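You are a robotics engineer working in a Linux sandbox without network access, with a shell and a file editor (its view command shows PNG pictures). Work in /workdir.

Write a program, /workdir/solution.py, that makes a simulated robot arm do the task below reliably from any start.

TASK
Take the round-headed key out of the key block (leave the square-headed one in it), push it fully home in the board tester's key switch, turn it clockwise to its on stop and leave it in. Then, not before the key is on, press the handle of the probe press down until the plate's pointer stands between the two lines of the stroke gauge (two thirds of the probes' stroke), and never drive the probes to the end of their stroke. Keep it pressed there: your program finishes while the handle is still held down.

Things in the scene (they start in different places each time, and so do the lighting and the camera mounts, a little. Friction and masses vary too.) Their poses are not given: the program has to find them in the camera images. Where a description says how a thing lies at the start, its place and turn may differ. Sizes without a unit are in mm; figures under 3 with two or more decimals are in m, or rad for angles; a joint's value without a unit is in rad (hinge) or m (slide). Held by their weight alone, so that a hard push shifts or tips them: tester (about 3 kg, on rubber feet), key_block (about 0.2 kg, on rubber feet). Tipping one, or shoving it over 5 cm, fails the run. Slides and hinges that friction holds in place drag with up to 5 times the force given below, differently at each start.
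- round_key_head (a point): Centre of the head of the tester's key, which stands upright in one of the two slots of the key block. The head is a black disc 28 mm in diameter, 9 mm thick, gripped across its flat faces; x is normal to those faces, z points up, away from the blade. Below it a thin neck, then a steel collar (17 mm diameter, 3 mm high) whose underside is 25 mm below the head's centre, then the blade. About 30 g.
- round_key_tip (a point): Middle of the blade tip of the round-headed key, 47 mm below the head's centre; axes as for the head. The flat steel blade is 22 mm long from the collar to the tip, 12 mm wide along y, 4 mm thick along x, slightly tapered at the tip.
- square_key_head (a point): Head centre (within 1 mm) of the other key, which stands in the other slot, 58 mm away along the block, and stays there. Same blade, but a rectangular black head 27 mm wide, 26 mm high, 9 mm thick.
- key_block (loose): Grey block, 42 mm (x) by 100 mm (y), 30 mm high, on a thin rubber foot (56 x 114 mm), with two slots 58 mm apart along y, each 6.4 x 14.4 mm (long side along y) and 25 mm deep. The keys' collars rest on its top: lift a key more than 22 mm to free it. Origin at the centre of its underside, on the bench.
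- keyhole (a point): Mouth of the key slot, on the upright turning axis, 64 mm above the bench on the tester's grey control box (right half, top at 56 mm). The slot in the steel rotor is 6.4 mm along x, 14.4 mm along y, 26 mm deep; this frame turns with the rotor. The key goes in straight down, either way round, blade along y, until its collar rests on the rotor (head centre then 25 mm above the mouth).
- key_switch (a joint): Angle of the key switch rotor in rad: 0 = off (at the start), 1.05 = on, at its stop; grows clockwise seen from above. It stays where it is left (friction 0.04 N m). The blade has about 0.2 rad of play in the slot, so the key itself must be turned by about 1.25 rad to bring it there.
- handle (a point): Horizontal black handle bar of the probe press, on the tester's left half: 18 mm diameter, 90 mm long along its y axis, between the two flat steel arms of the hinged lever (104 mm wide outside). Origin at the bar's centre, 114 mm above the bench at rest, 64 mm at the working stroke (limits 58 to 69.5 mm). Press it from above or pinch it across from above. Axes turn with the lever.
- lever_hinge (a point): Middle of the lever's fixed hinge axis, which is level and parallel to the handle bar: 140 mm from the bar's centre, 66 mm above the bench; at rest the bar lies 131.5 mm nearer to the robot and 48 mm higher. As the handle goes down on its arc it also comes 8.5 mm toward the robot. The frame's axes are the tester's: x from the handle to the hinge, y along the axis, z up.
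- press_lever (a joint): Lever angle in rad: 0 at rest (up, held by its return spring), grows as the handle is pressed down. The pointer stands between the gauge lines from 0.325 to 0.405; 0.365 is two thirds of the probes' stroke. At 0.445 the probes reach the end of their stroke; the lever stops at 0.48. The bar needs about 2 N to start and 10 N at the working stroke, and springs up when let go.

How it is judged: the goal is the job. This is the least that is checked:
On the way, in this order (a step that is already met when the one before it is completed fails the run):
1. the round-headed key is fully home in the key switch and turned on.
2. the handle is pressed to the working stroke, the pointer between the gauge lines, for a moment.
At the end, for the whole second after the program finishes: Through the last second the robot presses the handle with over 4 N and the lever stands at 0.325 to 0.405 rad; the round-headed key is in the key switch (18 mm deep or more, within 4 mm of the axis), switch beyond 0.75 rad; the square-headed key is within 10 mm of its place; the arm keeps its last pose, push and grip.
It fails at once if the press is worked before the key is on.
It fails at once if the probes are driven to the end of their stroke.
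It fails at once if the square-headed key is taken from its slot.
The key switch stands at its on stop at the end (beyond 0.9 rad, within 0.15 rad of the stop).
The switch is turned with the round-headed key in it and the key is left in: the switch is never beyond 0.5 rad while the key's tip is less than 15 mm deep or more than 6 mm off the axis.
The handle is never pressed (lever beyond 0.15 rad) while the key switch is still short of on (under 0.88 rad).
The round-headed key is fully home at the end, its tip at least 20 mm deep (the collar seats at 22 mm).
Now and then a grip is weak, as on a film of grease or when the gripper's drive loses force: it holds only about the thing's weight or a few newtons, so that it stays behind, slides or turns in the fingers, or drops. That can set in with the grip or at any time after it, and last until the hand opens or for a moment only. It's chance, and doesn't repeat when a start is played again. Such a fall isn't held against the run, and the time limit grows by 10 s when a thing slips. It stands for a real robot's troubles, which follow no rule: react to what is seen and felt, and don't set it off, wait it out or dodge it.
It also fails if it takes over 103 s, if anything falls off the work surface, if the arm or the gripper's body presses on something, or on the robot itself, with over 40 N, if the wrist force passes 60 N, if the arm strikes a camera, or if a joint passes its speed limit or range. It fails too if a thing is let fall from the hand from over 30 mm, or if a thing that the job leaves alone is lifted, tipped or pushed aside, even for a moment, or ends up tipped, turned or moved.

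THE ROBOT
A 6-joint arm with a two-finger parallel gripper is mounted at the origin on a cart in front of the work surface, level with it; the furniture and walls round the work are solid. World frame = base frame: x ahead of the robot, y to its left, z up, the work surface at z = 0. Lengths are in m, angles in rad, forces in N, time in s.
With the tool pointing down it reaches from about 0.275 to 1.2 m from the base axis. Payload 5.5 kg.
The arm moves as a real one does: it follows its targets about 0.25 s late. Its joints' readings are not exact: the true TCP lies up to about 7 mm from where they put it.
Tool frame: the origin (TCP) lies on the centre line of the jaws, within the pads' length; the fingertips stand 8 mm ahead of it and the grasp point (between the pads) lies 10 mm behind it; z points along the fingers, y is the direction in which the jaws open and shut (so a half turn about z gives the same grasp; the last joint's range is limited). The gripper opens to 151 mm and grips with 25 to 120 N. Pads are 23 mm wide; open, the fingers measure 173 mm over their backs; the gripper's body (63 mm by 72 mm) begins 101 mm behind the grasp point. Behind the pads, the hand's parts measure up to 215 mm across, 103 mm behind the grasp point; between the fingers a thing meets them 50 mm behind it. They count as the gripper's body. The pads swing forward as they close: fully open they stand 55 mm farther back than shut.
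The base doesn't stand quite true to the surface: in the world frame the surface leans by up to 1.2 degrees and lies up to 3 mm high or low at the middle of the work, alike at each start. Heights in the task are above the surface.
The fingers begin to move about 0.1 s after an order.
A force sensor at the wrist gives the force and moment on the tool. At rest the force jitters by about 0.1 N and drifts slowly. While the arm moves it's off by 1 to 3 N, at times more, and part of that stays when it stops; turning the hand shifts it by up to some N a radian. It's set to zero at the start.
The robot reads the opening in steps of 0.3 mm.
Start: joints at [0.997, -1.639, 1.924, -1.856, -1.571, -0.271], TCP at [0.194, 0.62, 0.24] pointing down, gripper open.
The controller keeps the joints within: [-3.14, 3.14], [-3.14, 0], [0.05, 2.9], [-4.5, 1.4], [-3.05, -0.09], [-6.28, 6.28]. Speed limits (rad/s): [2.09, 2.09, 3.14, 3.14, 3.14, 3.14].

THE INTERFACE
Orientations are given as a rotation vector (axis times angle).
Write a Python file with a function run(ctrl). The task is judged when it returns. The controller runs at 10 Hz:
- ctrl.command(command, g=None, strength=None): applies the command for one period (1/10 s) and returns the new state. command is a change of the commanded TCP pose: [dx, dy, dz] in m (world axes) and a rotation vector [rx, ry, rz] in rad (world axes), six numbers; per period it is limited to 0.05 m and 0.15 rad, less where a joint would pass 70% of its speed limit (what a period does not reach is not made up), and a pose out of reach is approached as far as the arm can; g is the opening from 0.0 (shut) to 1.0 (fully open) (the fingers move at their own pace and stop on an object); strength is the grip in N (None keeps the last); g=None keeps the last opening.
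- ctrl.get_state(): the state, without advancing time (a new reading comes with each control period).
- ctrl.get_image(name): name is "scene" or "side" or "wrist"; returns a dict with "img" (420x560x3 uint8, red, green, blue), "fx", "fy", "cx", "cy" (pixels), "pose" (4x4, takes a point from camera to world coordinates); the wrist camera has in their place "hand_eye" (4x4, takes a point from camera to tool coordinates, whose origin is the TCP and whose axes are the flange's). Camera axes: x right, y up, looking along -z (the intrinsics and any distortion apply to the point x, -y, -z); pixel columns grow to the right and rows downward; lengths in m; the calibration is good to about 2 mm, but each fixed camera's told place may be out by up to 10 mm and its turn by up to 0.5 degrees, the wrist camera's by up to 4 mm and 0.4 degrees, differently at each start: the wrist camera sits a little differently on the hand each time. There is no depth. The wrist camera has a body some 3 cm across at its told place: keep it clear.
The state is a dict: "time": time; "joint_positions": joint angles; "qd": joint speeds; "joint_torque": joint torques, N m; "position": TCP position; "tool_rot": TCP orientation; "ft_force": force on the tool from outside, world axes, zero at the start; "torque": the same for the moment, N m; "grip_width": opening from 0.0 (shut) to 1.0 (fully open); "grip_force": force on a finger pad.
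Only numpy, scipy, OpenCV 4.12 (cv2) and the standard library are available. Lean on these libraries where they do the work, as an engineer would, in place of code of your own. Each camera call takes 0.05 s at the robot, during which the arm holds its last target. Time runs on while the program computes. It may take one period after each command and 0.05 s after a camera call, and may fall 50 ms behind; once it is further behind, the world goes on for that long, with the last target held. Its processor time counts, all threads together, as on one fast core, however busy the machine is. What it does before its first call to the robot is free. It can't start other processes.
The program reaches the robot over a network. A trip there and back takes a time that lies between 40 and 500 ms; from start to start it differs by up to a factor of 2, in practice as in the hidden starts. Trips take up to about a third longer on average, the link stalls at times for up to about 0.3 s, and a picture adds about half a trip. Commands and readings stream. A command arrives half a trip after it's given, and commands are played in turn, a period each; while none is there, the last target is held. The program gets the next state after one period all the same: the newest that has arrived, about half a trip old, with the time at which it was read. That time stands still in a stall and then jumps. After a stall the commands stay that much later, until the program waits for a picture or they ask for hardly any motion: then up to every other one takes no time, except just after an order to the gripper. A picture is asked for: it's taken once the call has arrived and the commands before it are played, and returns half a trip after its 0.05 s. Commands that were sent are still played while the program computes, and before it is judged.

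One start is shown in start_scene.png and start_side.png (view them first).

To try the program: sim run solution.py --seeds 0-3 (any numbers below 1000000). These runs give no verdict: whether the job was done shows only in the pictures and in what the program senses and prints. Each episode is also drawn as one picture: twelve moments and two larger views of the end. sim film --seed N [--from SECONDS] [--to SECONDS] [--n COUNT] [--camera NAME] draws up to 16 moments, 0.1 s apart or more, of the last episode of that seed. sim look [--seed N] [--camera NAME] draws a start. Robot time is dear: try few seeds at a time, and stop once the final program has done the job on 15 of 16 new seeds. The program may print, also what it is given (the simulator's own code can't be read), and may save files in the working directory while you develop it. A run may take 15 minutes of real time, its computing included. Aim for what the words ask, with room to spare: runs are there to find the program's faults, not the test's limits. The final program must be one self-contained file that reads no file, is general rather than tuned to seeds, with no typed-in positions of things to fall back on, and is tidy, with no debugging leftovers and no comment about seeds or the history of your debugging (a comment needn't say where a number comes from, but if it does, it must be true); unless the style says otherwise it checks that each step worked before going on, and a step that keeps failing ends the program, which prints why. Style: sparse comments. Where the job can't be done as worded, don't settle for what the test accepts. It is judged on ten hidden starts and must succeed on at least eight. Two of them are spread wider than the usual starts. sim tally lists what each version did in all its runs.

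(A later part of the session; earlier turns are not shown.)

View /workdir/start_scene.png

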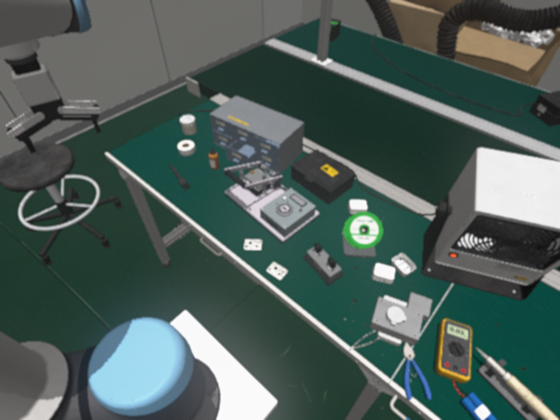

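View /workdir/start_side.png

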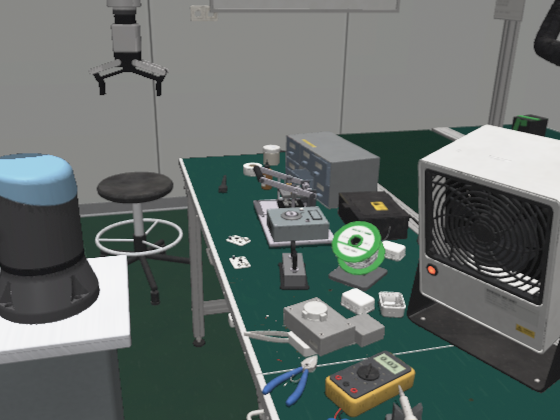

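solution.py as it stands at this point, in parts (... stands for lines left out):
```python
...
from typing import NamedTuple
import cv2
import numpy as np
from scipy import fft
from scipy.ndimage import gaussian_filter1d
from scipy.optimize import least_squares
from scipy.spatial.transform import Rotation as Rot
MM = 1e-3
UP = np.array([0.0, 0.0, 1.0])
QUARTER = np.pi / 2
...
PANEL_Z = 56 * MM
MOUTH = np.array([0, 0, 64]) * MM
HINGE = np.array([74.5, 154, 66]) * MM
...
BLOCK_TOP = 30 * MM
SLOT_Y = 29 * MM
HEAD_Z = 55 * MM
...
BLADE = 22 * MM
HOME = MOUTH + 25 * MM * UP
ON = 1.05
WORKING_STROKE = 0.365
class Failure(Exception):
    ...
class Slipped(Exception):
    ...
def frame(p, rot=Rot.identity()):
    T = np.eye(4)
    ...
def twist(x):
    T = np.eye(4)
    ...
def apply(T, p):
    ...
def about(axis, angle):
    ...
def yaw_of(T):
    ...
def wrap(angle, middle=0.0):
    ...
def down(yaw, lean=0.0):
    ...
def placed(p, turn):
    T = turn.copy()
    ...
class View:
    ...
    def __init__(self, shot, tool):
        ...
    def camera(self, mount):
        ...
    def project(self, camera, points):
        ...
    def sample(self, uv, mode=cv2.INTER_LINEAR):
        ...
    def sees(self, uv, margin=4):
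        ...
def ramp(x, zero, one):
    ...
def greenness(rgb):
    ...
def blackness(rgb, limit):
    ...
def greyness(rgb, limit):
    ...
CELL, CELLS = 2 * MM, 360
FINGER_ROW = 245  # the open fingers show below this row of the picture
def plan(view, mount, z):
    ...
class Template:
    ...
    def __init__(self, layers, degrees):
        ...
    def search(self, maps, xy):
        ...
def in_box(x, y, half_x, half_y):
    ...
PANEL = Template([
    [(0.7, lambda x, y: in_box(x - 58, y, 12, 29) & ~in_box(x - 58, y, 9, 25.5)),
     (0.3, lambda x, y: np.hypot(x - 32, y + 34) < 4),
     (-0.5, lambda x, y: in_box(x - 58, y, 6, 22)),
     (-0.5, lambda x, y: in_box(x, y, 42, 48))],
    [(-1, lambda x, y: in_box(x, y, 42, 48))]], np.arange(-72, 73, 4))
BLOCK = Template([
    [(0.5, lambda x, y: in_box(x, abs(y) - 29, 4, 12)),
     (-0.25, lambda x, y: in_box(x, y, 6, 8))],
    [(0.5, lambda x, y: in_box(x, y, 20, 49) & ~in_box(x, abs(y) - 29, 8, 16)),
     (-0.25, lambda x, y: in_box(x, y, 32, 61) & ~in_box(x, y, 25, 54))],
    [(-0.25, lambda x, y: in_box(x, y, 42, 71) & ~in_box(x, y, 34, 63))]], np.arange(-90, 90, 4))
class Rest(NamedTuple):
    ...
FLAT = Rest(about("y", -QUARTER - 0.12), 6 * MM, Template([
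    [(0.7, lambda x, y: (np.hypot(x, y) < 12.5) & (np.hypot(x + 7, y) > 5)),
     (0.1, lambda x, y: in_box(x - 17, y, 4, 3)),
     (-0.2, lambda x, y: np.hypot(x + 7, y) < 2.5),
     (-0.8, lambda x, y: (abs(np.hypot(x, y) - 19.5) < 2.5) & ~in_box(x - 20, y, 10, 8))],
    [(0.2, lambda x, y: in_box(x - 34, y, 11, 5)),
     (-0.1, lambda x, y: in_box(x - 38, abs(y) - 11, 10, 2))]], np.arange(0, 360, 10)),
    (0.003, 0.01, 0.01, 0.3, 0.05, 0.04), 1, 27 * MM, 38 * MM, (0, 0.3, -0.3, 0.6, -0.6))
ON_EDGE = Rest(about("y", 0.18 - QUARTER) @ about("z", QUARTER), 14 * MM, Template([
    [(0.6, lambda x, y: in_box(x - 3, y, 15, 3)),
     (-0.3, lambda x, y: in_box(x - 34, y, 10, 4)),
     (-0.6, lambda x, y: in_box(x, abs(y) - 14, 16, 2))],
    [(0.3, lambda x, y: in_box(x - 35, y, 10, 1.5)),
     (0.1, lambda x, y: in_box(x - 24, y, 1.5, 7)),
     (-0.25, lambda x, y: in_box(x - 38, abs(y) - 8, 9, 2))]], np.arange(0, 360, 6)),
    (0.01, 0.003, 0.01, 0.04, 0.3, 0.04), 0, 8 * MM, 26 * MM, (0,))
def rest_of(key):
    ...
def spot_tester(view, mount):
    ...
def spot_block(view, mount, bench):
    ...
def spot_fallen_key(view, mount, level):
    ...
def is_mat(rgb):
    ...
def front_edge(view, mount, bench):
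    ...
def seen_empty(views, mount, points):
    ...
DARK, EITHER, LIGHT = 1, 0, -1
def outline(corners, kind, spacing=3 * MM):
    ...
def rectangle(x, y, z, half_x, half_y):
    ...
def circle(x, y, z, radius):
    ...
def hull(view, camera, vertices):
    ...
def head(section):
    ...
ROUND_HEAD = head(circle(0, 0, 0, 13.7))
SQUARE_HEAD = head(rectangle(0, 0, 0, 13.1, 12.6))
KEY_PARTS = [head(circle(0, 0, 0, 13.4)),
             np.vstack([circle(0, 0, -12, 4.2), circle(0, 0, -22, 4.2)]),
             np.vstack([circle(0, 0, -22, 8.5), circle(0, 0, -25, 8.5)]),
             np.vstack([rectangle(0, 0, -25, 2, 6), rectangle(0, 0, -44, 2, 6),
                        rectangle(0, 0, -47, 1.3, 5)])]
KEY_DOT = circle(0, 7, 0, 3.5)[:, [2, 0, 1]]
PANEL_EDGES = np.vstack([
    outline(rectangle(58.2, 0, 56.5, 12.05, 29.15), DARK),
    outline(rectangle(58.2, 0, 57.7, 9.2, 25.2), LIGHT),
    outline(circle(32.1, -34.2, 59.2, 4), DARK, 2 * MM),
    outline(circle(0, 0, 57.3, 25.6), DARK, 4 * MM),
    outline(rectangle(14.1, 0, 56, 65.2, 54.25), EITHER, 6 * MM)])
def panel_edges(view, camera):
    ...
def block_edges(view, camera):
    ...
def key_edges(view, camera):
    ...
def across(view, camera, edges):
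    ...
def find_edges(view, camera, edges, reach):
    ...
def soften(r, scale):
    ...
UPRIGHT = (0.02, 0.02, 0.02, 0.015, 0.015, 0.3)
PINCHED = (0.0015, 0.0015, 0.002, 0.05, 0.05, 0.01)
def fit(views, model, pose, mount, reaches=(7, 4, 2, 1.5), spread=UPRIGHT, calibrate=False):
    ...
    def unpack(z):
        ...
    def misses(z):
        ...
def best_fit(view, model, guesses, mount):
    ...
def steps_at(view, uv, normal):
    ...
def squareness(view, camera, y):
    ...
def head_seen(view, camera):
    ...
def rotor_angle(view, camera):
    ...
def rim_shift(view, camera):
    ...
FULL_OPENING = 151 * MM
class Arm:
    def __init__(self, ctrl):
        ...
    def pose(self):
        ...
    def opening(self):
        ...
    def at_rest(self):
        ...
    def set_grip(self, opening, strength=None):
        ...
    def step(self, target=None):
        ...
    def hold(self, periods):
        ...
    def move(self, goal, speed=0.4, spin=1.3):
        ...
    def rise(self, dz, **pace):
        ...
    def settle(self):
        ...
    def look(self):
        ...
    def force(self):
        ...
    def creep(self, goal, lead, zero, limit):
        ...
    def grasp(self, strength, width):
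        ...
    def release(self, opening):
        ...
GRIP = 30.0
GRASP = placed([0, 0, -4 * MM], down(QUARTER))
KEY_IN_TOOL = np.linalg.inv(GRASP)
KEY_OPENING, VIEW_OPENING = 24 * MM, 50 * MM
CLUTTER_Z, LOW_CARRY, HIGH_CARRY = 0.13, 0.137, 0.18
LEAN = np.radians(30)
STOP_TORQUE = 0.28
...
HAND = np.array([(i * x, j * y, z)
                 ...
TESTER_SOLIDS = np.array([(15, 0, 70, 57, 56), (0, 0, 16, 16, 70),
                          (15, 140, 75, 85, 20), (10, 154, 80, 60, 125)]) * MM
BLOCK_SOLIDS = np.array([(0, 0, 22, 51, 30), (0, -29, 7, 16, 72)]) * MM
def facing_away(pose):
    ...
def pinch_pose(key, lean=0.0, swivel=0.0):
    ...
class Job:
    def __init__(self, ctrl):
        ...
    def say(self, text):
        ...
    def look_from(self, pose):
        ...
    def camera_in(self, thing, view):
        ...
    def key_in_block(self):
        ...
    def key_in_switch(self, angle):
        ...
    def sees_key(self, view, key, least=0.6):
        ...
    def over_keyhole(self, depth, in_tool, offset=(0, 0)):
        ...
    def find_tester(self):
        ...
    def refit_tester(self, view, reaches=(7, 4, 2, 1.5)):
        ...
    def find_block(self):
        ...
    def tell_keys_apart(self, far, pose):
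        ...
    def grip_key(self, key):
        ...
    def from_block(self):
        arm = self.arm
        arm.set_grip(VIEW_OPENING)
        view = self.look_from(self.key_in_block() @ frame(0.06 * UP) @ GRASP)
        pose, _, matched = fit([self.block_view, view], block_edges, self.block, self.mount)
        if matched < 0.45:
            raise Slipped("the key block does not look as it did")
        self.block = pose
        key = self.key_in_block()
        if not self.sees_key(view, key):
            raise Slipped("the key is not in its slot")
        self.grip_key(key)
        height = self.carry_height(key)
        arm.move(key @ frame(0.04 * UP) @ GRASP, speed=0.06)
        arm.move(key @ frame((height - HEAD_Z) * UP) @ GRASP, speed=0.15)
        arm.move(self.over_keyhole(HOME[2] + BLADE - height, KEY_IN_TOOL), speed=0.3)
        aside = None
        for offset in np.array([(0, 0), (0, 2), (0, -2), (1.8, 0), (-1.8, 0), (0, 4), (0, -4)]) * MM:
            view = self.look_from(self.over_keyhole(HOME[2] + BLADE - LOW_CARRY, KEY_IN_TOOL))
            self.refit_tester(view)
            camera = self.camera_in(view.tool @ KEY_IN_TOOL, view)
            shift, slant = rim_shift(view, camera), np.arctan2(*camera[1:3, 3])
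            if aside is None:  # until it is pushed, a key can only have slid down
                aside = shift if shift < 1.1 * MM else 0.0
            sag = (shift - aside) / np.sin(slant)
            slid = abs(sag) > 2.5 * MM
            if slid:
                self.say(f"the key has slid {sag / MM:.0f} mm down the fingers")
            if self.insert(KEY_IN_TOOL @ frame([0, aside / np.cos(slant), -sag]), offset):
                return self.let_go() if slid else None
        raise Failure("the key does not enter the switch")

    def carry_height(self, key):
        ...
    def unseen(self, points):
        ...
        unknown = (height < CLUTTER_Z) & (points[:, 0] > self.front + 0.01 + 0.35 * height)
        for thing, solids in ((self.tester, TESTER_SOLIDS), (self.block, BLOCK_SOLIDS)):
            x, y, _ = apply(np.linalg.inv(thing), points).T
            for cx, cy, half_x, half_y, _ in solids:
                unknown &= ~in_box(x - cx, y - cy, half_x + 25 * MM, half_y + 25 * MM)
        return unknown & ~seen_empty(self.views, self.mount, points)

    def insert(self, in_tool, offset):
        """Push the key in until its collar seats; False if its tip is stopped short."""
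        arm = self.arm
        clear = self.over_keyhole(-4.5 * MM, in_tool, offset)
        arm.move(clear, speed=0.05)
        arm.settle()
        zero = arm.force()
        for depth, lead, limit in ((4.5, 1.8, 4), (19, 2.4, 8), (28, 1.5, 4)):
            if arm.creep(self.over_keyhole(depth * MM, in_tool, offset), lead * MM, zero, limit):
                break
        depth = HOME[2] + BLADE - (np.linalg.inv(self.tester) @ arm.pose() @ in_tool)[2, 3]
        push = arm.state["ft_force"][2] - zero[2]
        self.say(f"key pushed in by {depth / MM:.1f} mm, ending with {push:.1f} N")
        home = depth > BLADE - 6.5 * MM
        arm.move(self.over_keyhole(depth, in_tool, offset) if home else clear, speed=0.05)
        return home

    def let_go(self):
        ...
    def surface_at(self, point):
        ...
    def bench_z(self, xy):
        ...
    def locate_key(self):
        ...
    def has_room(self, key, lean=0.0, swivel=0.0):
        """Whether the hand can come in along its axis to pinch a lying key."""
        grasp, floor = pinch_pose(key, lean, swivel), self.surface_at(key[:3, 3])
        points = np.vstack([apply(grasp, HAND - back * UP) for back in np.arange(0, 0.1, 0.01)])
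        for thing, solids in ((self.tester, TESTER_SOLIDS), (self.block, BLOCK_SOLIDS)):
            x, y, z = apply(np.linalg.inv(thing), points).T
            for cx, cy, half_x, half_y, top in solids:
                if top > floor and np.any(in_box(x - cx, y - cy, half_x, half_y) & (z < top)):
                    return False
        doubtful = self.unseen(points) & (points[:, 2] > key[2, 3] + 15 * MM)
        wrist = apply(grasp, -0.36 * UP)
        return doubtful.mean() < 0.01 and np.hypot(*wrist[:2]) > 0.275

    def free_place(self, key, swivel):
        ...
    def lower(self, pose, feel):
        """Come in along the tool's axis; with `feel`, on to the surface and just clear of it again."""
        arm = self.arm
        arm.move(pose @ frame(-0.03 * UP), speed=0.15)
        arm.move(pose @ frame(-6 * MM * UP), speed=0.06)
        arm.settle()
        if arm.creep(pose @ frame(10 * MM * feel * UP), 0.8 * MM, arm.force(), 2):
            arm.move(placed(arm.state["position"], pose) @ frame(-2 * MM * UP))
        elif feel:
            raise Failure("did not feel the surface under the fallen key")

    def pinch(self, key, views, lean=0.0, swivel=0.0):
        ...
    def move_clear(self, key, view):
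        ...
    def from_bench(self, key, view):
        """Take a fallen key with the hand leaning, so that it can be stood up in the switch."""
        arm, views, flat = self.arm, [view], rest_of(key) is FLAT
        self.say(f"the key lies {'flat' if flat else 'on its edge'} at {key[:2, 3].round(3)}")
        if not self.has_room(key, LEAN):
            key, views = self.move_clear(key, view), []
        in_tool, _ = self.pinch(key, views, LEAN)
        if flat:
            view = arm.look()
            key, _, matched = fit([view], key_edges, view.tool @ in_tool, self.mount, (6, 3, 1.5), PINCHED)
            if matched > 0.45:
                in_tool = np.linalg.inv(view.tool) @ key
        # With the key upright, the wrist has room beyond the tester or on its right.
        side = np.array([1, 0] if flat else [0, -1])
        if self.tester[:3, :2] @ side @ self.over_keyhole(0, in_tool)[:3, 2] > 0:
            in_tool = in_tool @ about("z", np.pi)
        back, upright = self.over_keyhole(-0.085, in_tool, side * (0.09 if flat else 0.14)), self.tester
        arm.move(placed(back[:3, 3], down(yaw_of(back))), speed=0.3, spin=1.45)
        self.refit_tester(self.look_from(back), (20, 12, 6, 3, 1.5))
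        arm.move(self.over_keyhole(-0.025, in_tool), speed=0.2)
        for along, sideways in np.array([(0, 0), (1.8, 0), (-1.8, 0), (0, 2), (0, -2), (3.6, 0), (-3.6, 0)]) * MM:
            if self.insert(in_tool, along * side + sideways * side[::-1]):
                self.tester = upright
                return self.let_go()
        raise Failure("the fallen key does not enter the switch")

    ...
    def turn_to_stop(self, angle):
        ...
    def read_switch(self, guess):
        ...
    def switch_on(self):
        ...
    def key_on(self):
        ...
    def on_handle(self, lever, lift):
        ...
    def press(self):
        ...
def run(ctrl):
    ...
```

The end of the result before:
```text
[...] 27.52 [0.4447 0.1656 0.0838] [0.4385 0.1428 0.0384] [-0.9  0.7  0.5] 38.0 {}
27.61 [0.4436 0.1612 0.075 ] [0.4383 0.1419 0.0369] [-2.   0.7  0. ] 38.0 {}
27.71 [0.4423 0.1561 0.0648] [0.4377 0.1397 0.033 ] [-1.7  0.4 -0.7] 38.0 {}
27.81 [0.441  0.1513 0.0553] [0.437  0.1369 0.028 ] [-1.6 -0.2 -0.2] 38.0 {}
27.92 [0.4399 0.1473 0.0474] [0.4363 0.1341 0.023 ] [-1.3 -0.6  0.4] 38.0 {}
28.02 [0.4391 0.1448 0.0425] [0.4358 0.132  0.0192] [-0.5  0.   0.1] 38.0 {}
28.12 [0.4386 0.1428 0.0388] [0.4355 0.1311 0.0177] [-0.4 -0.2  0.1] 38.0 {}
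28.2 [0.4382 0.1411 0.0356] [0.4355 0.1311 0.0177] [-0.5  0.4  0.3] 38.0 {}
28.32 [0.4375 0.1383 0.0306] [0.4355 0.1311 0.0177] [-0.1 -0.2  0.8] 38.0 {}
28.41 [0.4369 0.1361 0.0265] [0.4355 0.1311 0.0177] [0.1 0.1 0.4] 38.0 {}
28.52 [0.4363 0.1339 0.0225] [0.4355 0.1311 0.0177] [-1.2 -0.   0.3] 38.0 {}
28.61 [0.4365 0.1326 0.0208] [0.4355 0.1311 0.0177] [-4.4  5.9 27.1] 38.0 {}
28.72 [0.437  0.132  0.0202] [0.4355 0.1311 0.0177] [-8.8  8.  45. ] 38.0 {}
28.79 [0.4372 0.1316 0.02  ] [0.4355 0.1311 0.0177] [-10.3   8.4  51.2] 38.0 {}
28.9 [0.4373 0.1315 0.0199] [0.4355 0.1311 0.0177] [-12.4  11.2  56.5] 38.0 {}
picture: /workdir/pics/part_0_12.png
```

```bash
cd /workdir && python3 - <<'E'
s=open('job.py').read()
s=s.replace('''        wrist = apply(grasp, -0.36 * UP)
        return doubtful.mean() < 0.01 and np.hypot(*wrist[:2]) > 0.275
''','''        tips, wrist = apply(grasp, HAND[HAND[:, 2] > 0]), apply(grasp, -0.36 * UP)
        return doubtful.mean() < 0.01 and self.unseen(tips).mean() < 0.15 and np.hypot(*wrist[:2]) > 0.275
''')
s=s.replace('''        arm.move(pose @ frame(-0.03 * UP), speed=0.15)
        arm.move(pose @ frame(-6 * MM * UP), speed=0.06)
        arm.settle()
        if arm.creep(pose @ frame(10 * MM * feel * UP), 0.8 * MM, arm.force(), 2):
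''','''        arm.move(pose @ frame(-16 * MM * UP), speed=0.12)
        arm.settle()
        zero = arm.force()
        if arm.creep(pose @ frame(-5 * MM * UP), 1.5 * MM, zero, 4):
            arm.move(pose @ frame(-0.05 * UP))
            raise Failure("the fingers met something beside the fallen key")
        if arm.creep(pose @ frame(10 * MM * feel * UP), 0.8 * MM, zero, 2):
''')
open('job.py','w').write(s)
E
cat vis.py arm.py job.py > solution.py; cat t4.py
```

```text
exec(open('solution.py').read()); from dbg import *
class C:
    def get_state(s): return dict(position=np.zeros(3),tool_rot=np.array([3.14,0,0]),time=0)
for t in ('4b36','fe94','9c47','6026','da5a','3566','ba9f','db79','7cf8'):
    sh=pickle.load(open(f'd/r_{t}.pkl','rb'))[0]; V=[View(c,tool(c['s'])) for c in sh]; j=Job(C()); j.say=lambda t:0
    it=iter(V); j.arm.look=lambda:next(it); j.arm.move=lambda p:0; j.arm.rise=lambda *a:None
    j.find_tester(); j.find_block(); v=j.look_from(0); j.block=fit([j.block_view,v],block_edges,j.block,j.mount)[0]
    j.arm.state['position']=V[6].tool[:3,3]
    def fb(key,view):
        t0=time.process_time(); print(t,j.front,key[:3,3],key[2,:3],j.has_room(key,LEAN),[int(j.has_room(key,0,w)) for w in (0,.3,-.3,.6,-.6)],end=' '); p=j.free_place(key,0); print(p[:3,3],p[:3,2],time.process_time()-t0)
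    j.from_bench=fb
    try: j.locate_key()()
    except Exception as e: print(t,repr(e))
```

```bash
cd /workdir && python3 t4.py
```

```text
4b36 Failure('the key fell and is not in sight')
fe94 0.3559944396130802 [0.4836 0.1024 0.008 ] [ 0.9883  0.0294 -0.1496] False [1, 0, 1, 0, 1] [0.5236 0.0974 0.009 ] [-0.9928  0.     -0.1197] 0.05354070500000141
9c47 0.3560689350872933 [ 0.4251 -0.0824  0.0059] [ 0.995   0.0058 -0.0992] True [1, 1, 1, 1, 1] [ 0.4201 -0.0874  0.0071] [-0.8598 -0.4964 -0.1197] 0.04001930000000087
6026 0.3560015308768262 [0.5013 0.0613 0.0145] [ 0.9939  0.0084 -0.1098] True [1, 1, 1, 1, 1] [0.4963 0.0563 0.0152] [-0.9928  0.     -0.1197] 0.03508291200000002
da5a 0.35597482408747505 [ 0.5596 -0.0187  0.0106] [ 0.9945  0.007  -0.1043] False [0, 0, 0, 0, 0] [ 0.5396 -0.0087  0.0145] [-0.9928  0.     -0.1197] 0.033400069999999005
3566 0.3580144058763238 [0.4418 0.2947 0.0739] [ 0.9933  0.0963 -0.0641] False [0, 0, 0, 0, 0] [0.4518 0.1847 0.0137] [-0.8598 -0.4964 -0.1197] 0.18355747500000064
ba9f 0.3540038676020658 [0.5082 0.1015 0.0189] [ 0.0025 -0.9831  0.183 ] True [1, 1, 1, 1, 1] [0.5032 0.0965 0.0186] [-0.9838  0.      0.179 ] 0.037311391000002914
db79 Failure('the key fell and is not in sight')
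7cf8 0.3539825782811086 [0.4356 0.1305 0.0131] [ 0.9833  0.0011 -0.1818] False [0, 0, 0, 0, 0] [0.4606 0.1105 0.0128] [-0.9928  0.     -0.1197] 0.05273815099999979
```

```bash
cd /workdir && python3 - <<'E'
import ast,re,collections
src=open('solution.py').read(); t=ast.parse(src)
words=collections.Counter(re.findall(r'[A-Za-z_]\w*',src))
for n in ast.walk(t):
    if isinstance(n,(ast.FunctionDef,ast.ClassDef)) and words[n.name]<2: print('unused',n.name)
    if isinstance(n,ast.Name) and isinstance(n.ctx,ast.Store) and words[n.id]<2: print('unused',n.id)
    if isinstance(n,ast.FunctionDef):
        st={x.id for x in ast.walk(n) if isinstance(x,ast.Name) and isinstance(x.ctx,ast.Store)}|{a.arg for a in n.args.args}
        ld={x.id for x in ast.walk(n) if isinstance(x,ast.Name) and isinstance(x.ctx,ast.Load)}
        if st-ld-{'_','self'}: print(n.name,st-ld-{'_'})
print(max(map(len,src.splitlines())), [i+1 for i,l in enumerate(src.splitlines()) if len(l)>110])
print(re.findall(r'.*(?:seed|open\(|pickle|debug).*',src))
E
sim run solution.py --seeds 100-103
```

```text
panel_edges {'view', 'camera'}
unused run
114 [926]
[]
seed 100: ran (50.78 s, 0.99 s of it while the program computed)
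  peaks (forces smoothed over 0.04 s; joint_speed as a share of its limit): {'wrist_N': 14.37, 'joint_speed': 0.44}
  printed:
      7.6 s  tester at [0.446 0.294], 99% of its edges matched
     12.4 s  key block at [ 0.449 -0.099], heads' shapes differ by 1.28
     32.7 s  key pushed in by 20.0 mm, ending with 4.4 N
     37.8 s  key turned by 1.53 rad, ending with 0.32 N m
     40.7 s  key in the switch, rotor at 1.04 rad
     49.2 s  handle held 50.7 mm down with 10.0 N
seed 101: ran (48.81 s, 1.03 s of it while the program computed)
  peaks (forces smoothed over 0.04 s; joint_speed as a share of its limit): {'wrist_N': 14.41, 'joint_speed': 0.45}
  printed:
      7.6 s  tester at [0.525 0.154], 99% of its edges matched
     12.0 s  key block at [ 0.482 -0.046], heads' shapes differ by 1.18
     30.8 s  key pushed in by 19.7 mm, ending with 4.6 N
     35.9 s  key turned by 1.53 rad, ending with 0.30 N m
     38.8 s  key in the switch, rotor at 1.04 rad
     47.2 s  handle held 50.5 mm down with 9.8 N
seed 102: ran (49.55 s, 0.68 s of it while the program computed)
  peaks (forces smoothed over 0.04 s; joint_speed as a share of its limit): {'wrist_N': 15.96, 'joint_speed': 0.43}
  printed:
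      7.5 s  tester at [0.488 0.232], 96% of its edges matched
     12.1 s  key block at [ 0.432 -0.101], heads' shapes differ by 1.02
     31.9 s  key pushed in by 20.7 mm, ending with 6.4 N
     37.0 s  key turned by 1.53 rad, ending with 0.29 N m
     40.5 s  key in the switch, rotor at 1.02 rad
     48.0 s  handle held 50.5 mm down with 9.5 N
seed 103: ran (51.9 s, 0.96 s of it while the program computed)
  peaks (forces smoothed over 0.04 s; joint_speed as a share of its limit): {'wrist_N': 16.06, 'joint_speed': 0.43}
  printed:
      7.8 s  tester at [0.528 0.249], 95% of its edges matched
     12.7 s  key block at [ 0.508 -0.175], heads' shapes differ by 0.89
     33.6 s  key pushed in by 20.4 mm, ending with 5.5 N
     38.8 s  key turned by 1.54 rad, ending with 0.32 N m
     41.7 s  key in the switch, rotor at 1.04 rad
     50.2 s  handle held 50.6 mm down with 9.3 N
seed 100 drawn, picture: /workdir/pics/film_45_100.png
seed 101 drawn, picture: /workdir/pics/film_45_101.png
seed 102 drawn, picture: /workdir/pics/film_45_102.png
seed 103 drawn, picture: /workdir/pics/film_45_103.png
4 run
```

View /workdir/pics/film_45_101.png

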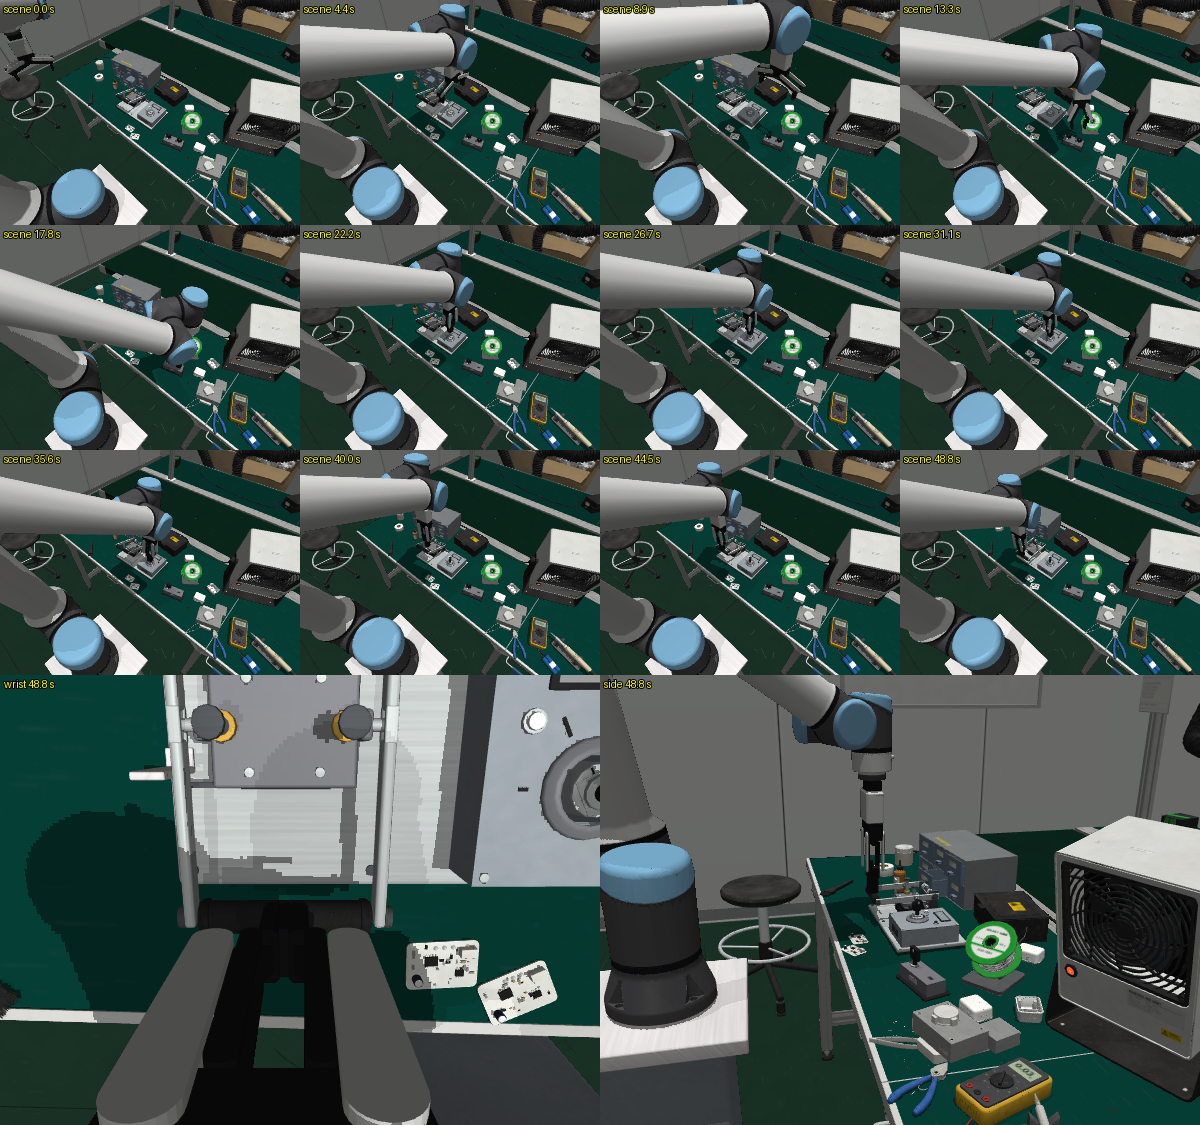

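```bash
cd /workdir && sim run solution.py --seeds 104-109
```

```text
seed 104: ran (56.71 s, 0.98 s of it while the program computed)
  peaks (forces smoothed over 0.04 s; joint_speed as a share of its limit): {'wrist_N': 14.45, 'joint_speed': 0.44}
  printed:
      7.9 s  tester at [0.509 0.12 ], 95% of its edges matched
     12.3 s  key block at [ 0.513 -0.137], heads' shapes differ by 1.35
     17.9 s  no firm grip on the key
     23.6 s  the key has slid 5 mm down the fingers
     33.2 s  key pushed in by 18.5 mm, ending with 4.9 N
     36.0 s  key in the switch, rotor at -0.02 rad
     43.4 s  key turned by 1.57 rad, ending with 0.29 N m
     46.5 s  key in the switch, rotor at 1.06 rad
     55.1 s  handle held 50.6 mm down with 9.9 N
seed 105: ran (58.34 s, 1.24 s of it while the program computed)
  peaks (forces smoothed over 0.04 s; joint_speed as a share of its limit): {'wrist_N': 9.56, 'joint_speed': 0.41}
  printed:
      8.2 s  tester at [0.454 0.169], 97% of its edges matched
     13.6 s  key block at [ 0.5   -0.141], heads' shapes differ by 1.09
     38.2 s  key pushed in by 27.2 mm, ending with 0.8 N
     44.8 s  key turned by 1.75 rad, ending with 0.36 N m
     48.1 s  key in the switch, rotor at 1.10 rad
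     56.6 s  handle held 50.5 mm down with 9.4 N
seed 106: ran (53.73 s, 1.03 s of it while the program computed)
  peaks (forces smoothed over 0.04 s; joint_speed as a share of its limit): {'wrist_N': 17.5, 'joint_speed': 0.44}
  printed:
      8.1 s  tester at [0.44  0.168], 97% of its edges matched
     12.9 s  key block at [ 0.439 -0.136], heads' shapes differ by 1.38
     34.8 s  key pushed in by 20.1 mm, ending with 4.0 N
     39.9 s  key turned by 1.54 rad, ending with 0.30 N m
     43.1 s  key in the switch, rotor at 1.04 rad
     52.0 s  handle held 50.5 mm down with 9.7 N
seed 107: ran (52.34 s, 0.83 s of it while the program computed)
  peaks (forces smoothed over 0.04 s; joint_speed as a share of its limit): {'wrist_N': 14.65, 'joint_speed': 0.47}
  printed:
      8.0 s  tester at [0.562 0.091], 99% of its edges matched
     12.8 s  key block at [ 0.463 -0.007], heads' shapes differ by 1.15
     33.2 s  key pushed in by 20.2 mm, ending with 5.2 N
     38.7 s  key turned by 1.59 rad, ending with 0.34 N m
     42.5 s  key in the switch, rotor at 1.02 rad
     50.7 s  handle held 50.4 mm down with 9.2 N
seed 108: ran (52.31 s, 0.78 s of it while the program computed)
  peaks (forces smoothed over 0.04 s; joint_speed as a share of its limit): {'wrist_N': 15.6, 'joint_speed': 0.48}
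  printed:
      8.0 s  tester at [0.53  0.135], 94% of its edges matched
     12.6 s  key block at [ 0.5   -0.091], heads' shapes differ by 0.89
     33.8 s  key pushed in by 20.7 mm, ending with 4.2 N
     39.1 s  key turned by 1.56 rad, ending with 0.29 N m
     42.3 s  key in the switch, rotor at 1.04 rad
     50.6 s  handle held 50.5 mm down with 9.5 N
seed 109: ran (48.04 s, 1.03 s of it while the program computed)
  peaks (forces smoothed over 0.04 s; joint_speed as a share of its limit): {'wrist_N': 12.57, 'joint_speed': 0.43}
  printed:
      7.4 s  tester at [0.515 0.108], 97% of its edges matched
     11.6 s  key block at [ 0.456 -0.138], heads' shapes differ by 0.96
     29.5 s  key pushed in by 19.8 mm, ending with 4.4 N
     34.6 s  key turned by 1.53 rad, ending with 0.28 N m
     38.0 s  key in the switch, rotor at 1.04 rad
     46.5 s  handle held 50.5 mm down with 9.2 N
seed 104 drawn, picture: /workdir/pics/film_51_104.png
seed 105 drawn, picture: /workdir/pics/film_51_105.png
seed 106 drawn, picture: /workdir/pics/film_51_106.png
seed 107 drawn, picture: /workdir/pics/film_51_107.png
seed 108 drawn, picture: /workdir/pics/film_51_108.png
seed 109 drawn, picture: /workdir/pics/film_51_109.png
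6 run
```

```bash
cd /workdir && sim film --seed 105 --from 36 --to 48 --n 6 --camera wrist; sim film --seed 104 --from 32 --to 46.4 --n 6 --camera wrist
```

View /workdir/pics/film_51_105.png

```text
picture: /workdir/pics/part_1_105.png
picture: /workdir/pics/part_2_104.png
```

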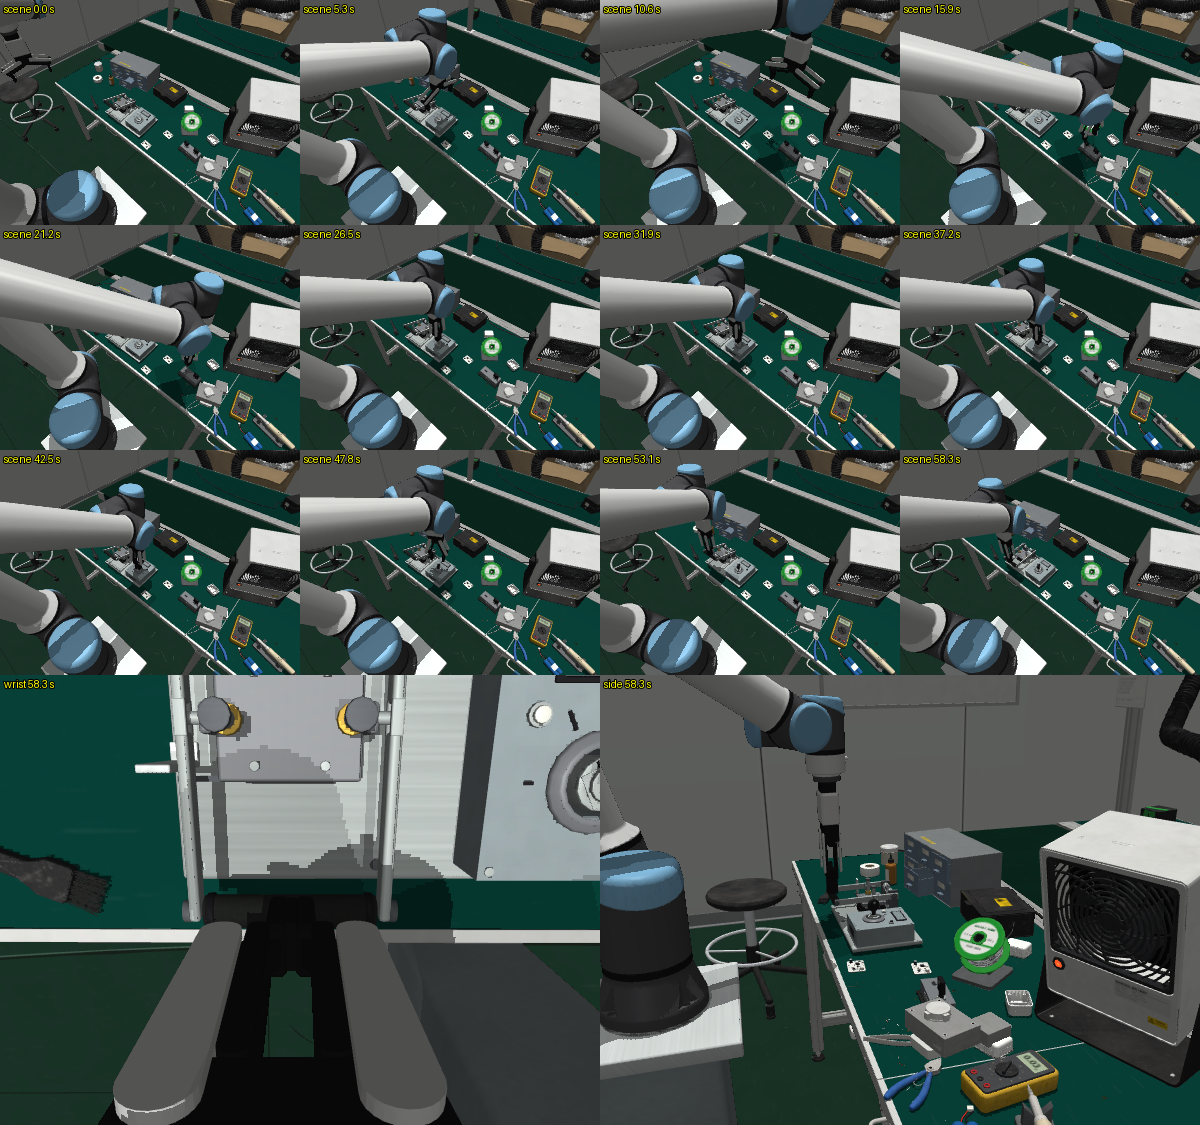

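View /workdir/pics/part_1_105.png

View /workdir/pics/part_2_104.png

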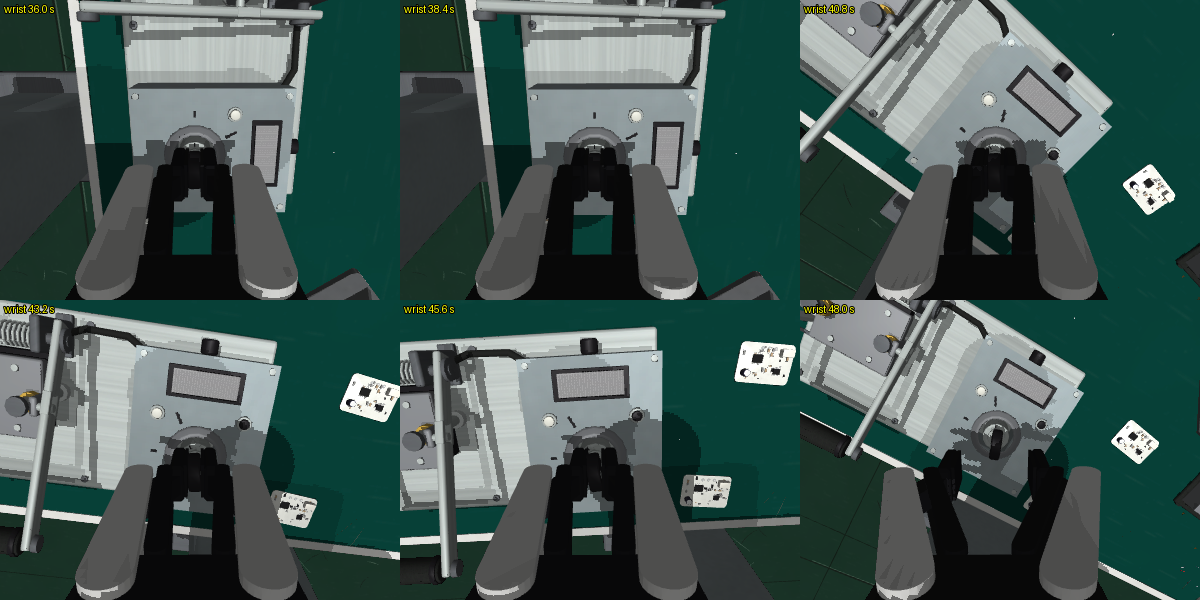

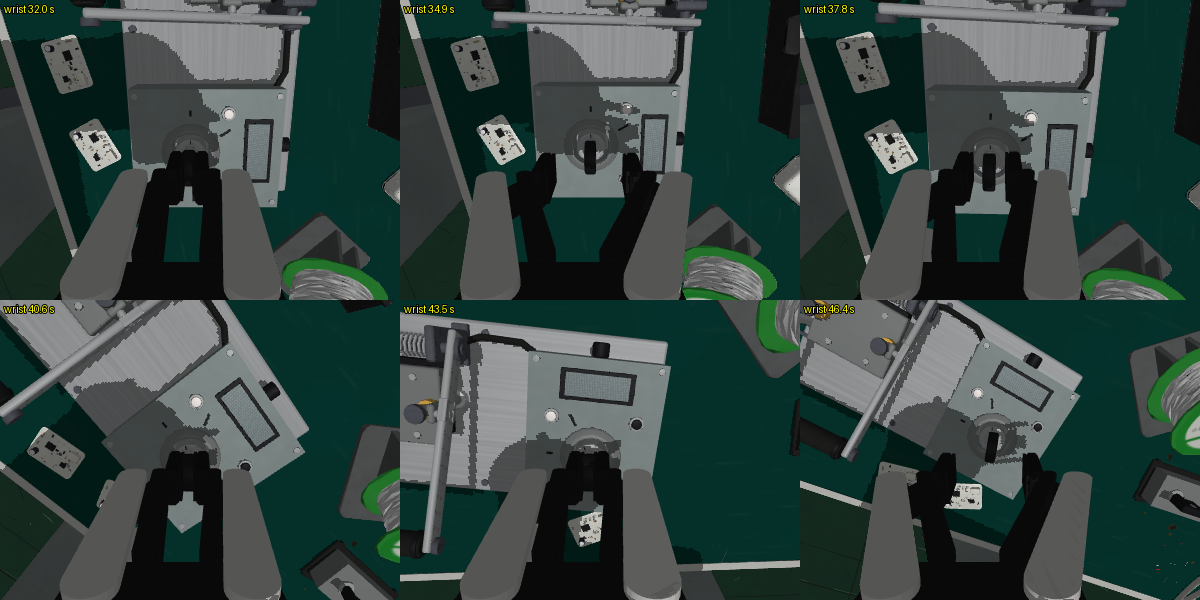

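```bash
cd /workdir && python3 - <<'E'
s=open('job.py').read()
def rep(a,b):
    global s
    assert s.count(a)==1,a
    s=s.replace(a,b)
rep('''            if self.insert(KEY_IN_TOOL @ frame([0, aside / np.cos(slant), -sag]), offset):
                return self.let_go() if slid else None
''','''            if self.insert(KEY_IN_TOOL @ frame([0, aside / np.cos(slant), -sag]), offset, keep_hold=not slid):
                return
''')
rep('''    def insert(self, in_tool, offset):
        """Push the key in until its collar seats; False if its tip is stopped short."""
''','''    def insert(self, in_tool, offset, keep_hold):
        """Push the key in until its collar seats; False if its tip is stopped short.

        Unless the seat is felt where it should be, the key is let go, to be looked at and gripped anew.
        """
''')
rep('''            if arm.creep(self.over_keyhole(depth * MM, in_tool, offset), lead * MM, zero, limit):
                break
''','''            felt = arm.creep(self.over_keyhole(depth * MM, in_tool, offset), lead * MM, zero, limit)
            if felt:
                break
''')
rep('''        home = depth > BLADE - 6.5 * MM
        arm.move(self.over_keyhole(depth, in_tool, offset) if home else clear, speed=0.05)
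        return home
''','''        entered = depth > BLADE - 6.5 * MM
        arm.move(self.over_keyhole(depth, in_tool, offset) if entered else clear, speed=0.05)
        if entered and not (keep_hold and felt and abs(depth - BLADE) < 4 * MM):
            self.let_go()
        return entered
''')
rep('''        for along, sideways in np.array([(0, 0), (1.8, 0), (-1.8, 0), (0, 2), (0, -2), (3.6, 0), (-3.6, 0)]) * MM:
            if self.insert(in_tool, along * side + sideways * side[::-1]):
                self.tester = upright
                return self.let_go()
''','''        for along, sideways in ((0, 0), (1.8, 0), (-1.8, 0), (0, 2), (0, -2), (3.6, 0), (-3.6, 0)):
            if self.insert(in_tool, (along * side + sideways * side[::-1]) * MM, keep_hold=False):
                self.tester = upright
                return
''')
open('job.py','w').write(s)
E
cat vis.py arm.py job.py > solution.py; awk 'length>110{print NR": "length}' solution.py; sim run solution.py --seeds 200-203
```

```text
seed 200: ran (57.54 s, 1.02 s of it while the program computed)
  peaks (forces smoothed over 0.04 s; joint_speed as a share of its limit): {'wrist_N': 14.55, 'joint_speed': 0.46}
  printed:
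      7.6 s  tester at [0.497 0.142], 99% of its edges matched
     11.9 s  key block at [ 0.429 -0.096], heads' shapes differ by 1.26
     18.5 s  the fingers are empty
     39.1 s  key pushed in by 20.7 mm, ending with 6.1 N
     44.3 s  key turned by 1.54 rad, ending with 0.31 N m
     47.8 s  key in the switch, rotor at 1.02 rad
     56.0 s  handle held 50.5 mm down with 9.5 N
seed 201: ran (48.49 s, 0.96 s of it while the program computed)
  peaks (forces smoothed over 0.04 s; joint_speed as a share of its limit): {'wrist_N': 15.23, 'joint_speed': 0.43}
  printed:
      8.0 s  tester at [0.462 0.182], 99% of its edges matched
     12.5 s  key block at [0.477 0.022], heads' shapes differ by 1.16
     31.2 s  key pushed in by 20.7 mm, ending with 6.2 N
     36.3 s  key turned by 1.53 rad, ending with 0.31 N m
     39.1 s  key in the switch, rotor at 1.04 rad
     46.9 s  handle held 50.5 mm down with 9.6 N
seed 202: ran (50.09 s, 0.93 s of it while the program computed)
  peaks (forces smoothed over 0.04 s; joint_speed as a share of its limit): {'wrist_N': 15.2, 'joint_speed': 0.44}
  printed:
      7.6 s  tester at [0.431 0.253], 97% of its edges matched
     12.4 s  key block at [ 0.519 -0.098], heads' shapes differ by 1.20
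     32.4 s  key pushed in by 19.5 mm, ending with 5.5 N
     37.6 s  key turned by 1.54 rad, ending with 0.31 N m
     40.5 s  key in the switch, rotor at 1.06 rad
     48.5 s  handle held 50.6 mm down with 9.5 N
seed 203: ran (114.16 s, 1.72 s of it while the program computed)
  peaks (forces smoothed over 0.04 s; joint_speed as a share of its limit): {'wrist_N': 16.81, 'joint_speed': 0.44}
  printed:
      7.8 s  tester at [0.518 0.168], 96% of its edges matched
     12.5 s  key block at [0.441 0.028], heads' shapes differ by 1.09
     32.6 s  key pushed in by 20.4 mm, ending with 5.8 N
     37.8 s  key turned by 1.54 rad, ending with 0.29 N m
     43.4 s  the key is not seen in the switch
     49.2 s  key in the switch, rotor at 1.06 rad
     54.7 s  key turned by 0.47 rad, ending with 0.30 N m
     59.4 s  the key is not seen in the switch
     65.3 s  key in the switch, rotor at 1.06 rad
     71.0 s  key turned by 0.48 rad, ending with 0.31 N m
     75.7 s  the key is not seen in the switch
     81.5 s  key in the switch, rotor at 1.06 rad
     87.0 s  key turned by 0.47 rad, ending with 0.29 N m
     91.8 s  the key is not seen in the switch
     97.6 s  key in the switch, rotor at 1.06 rad
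    103.8 s  key turned by 0.57 rad, ending with 0.02 N m
    109.5 s  the key is not seen in the switch
    112.6 s  stopped: the key keeps slipping
seed 200 drawn, picture: /workdir/pics/film_55_200.png
seed 201 drawn, picture: /workdir/pics/film_55_201.png
seed 202 drawn, picture: /workdir/pics/film_55_202.png
seed 203 drawn, picture: /workdir/pics/film_55_203.png
4 run
```

```bash
cd /workdir && sim film --seed 203 --from 40 --to 49.2 --n 6 --camera wrist; cat dbg.py; cat solution.py rec.py > x.py; cat >> x.py <<'E'

def _stop(j): raise Failure('dev stop')
Job.locate_key=_stop
E
sim run x.py --seeds 203
```

```text
picture: /workdir/pics/part_3_203.png
import pickle,time,cv2,numpy as np
np.set_printoptions(precision=4,suppress=True,linewidth=170)
def tool(s):
    from scipy.spatial.transform import Rotation as Rot
    T=np.eye(4); T[:3,:3]=Rot.from_rotvec(s['tool_rot']).as_matrix(); T[:3,3]=s['position']; return T
def draw(v,cam,E,W=200,S=800):
    uv=v.project(cam,E[:,:3]); c=np.round(uv.mean(0)).astype(int)
    im=cv2.getRectSubPix(v.rgb[...,::-1].copy(),(W,W),(c[0]+.5,c[1]+.5)); im=(255*(im/255)**.8).astype('u1')
    im=cv2.resize(im,(S,S),interpolation=cv2.INTER_CUBIC)
    for p in uv: cv2.circle(im,tuple(np.round((((p-c+W/2-.5))*S/W-.5)*16).astype(int)),20,(0,0,255),-1,cv2.LINE_AA,4)
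    return im
def sheet(im,n):
    im=list(im)
    while len(im)%n: im.append(im[0]*0)
    cv2.imwrite('m.png',np.vstack([np.hstack(im[i:i+n]) for i in range(0,len(im),n)]))
seed 203: ran (44.07 s, 0.8 s of it while the program computed)
  peaks (forces smoothed over 0.04 s; joint_speed as a share of its limit): {'wrist_N': 14.6, 'joint_speed': 0.44}
  printed:
      7.6 s  tester at [0.518 0.168], 96% of its edges matched
     12.3 s  key block at [0.441 0.028], heads' shapes differ by 1.18
     32.0 s  key pushed in by 20.1 mm, ending with 4.5 N
     37.1 s  key turned by 1.53 rad, ending with 0.29 N m
     42.5 s  the key is not seen in the switch
     42.5 s  stopped: dev stop
    saved e3d5
seed 203 drawn, picture: /workdir/pics/film_56_203.png
1 run
```

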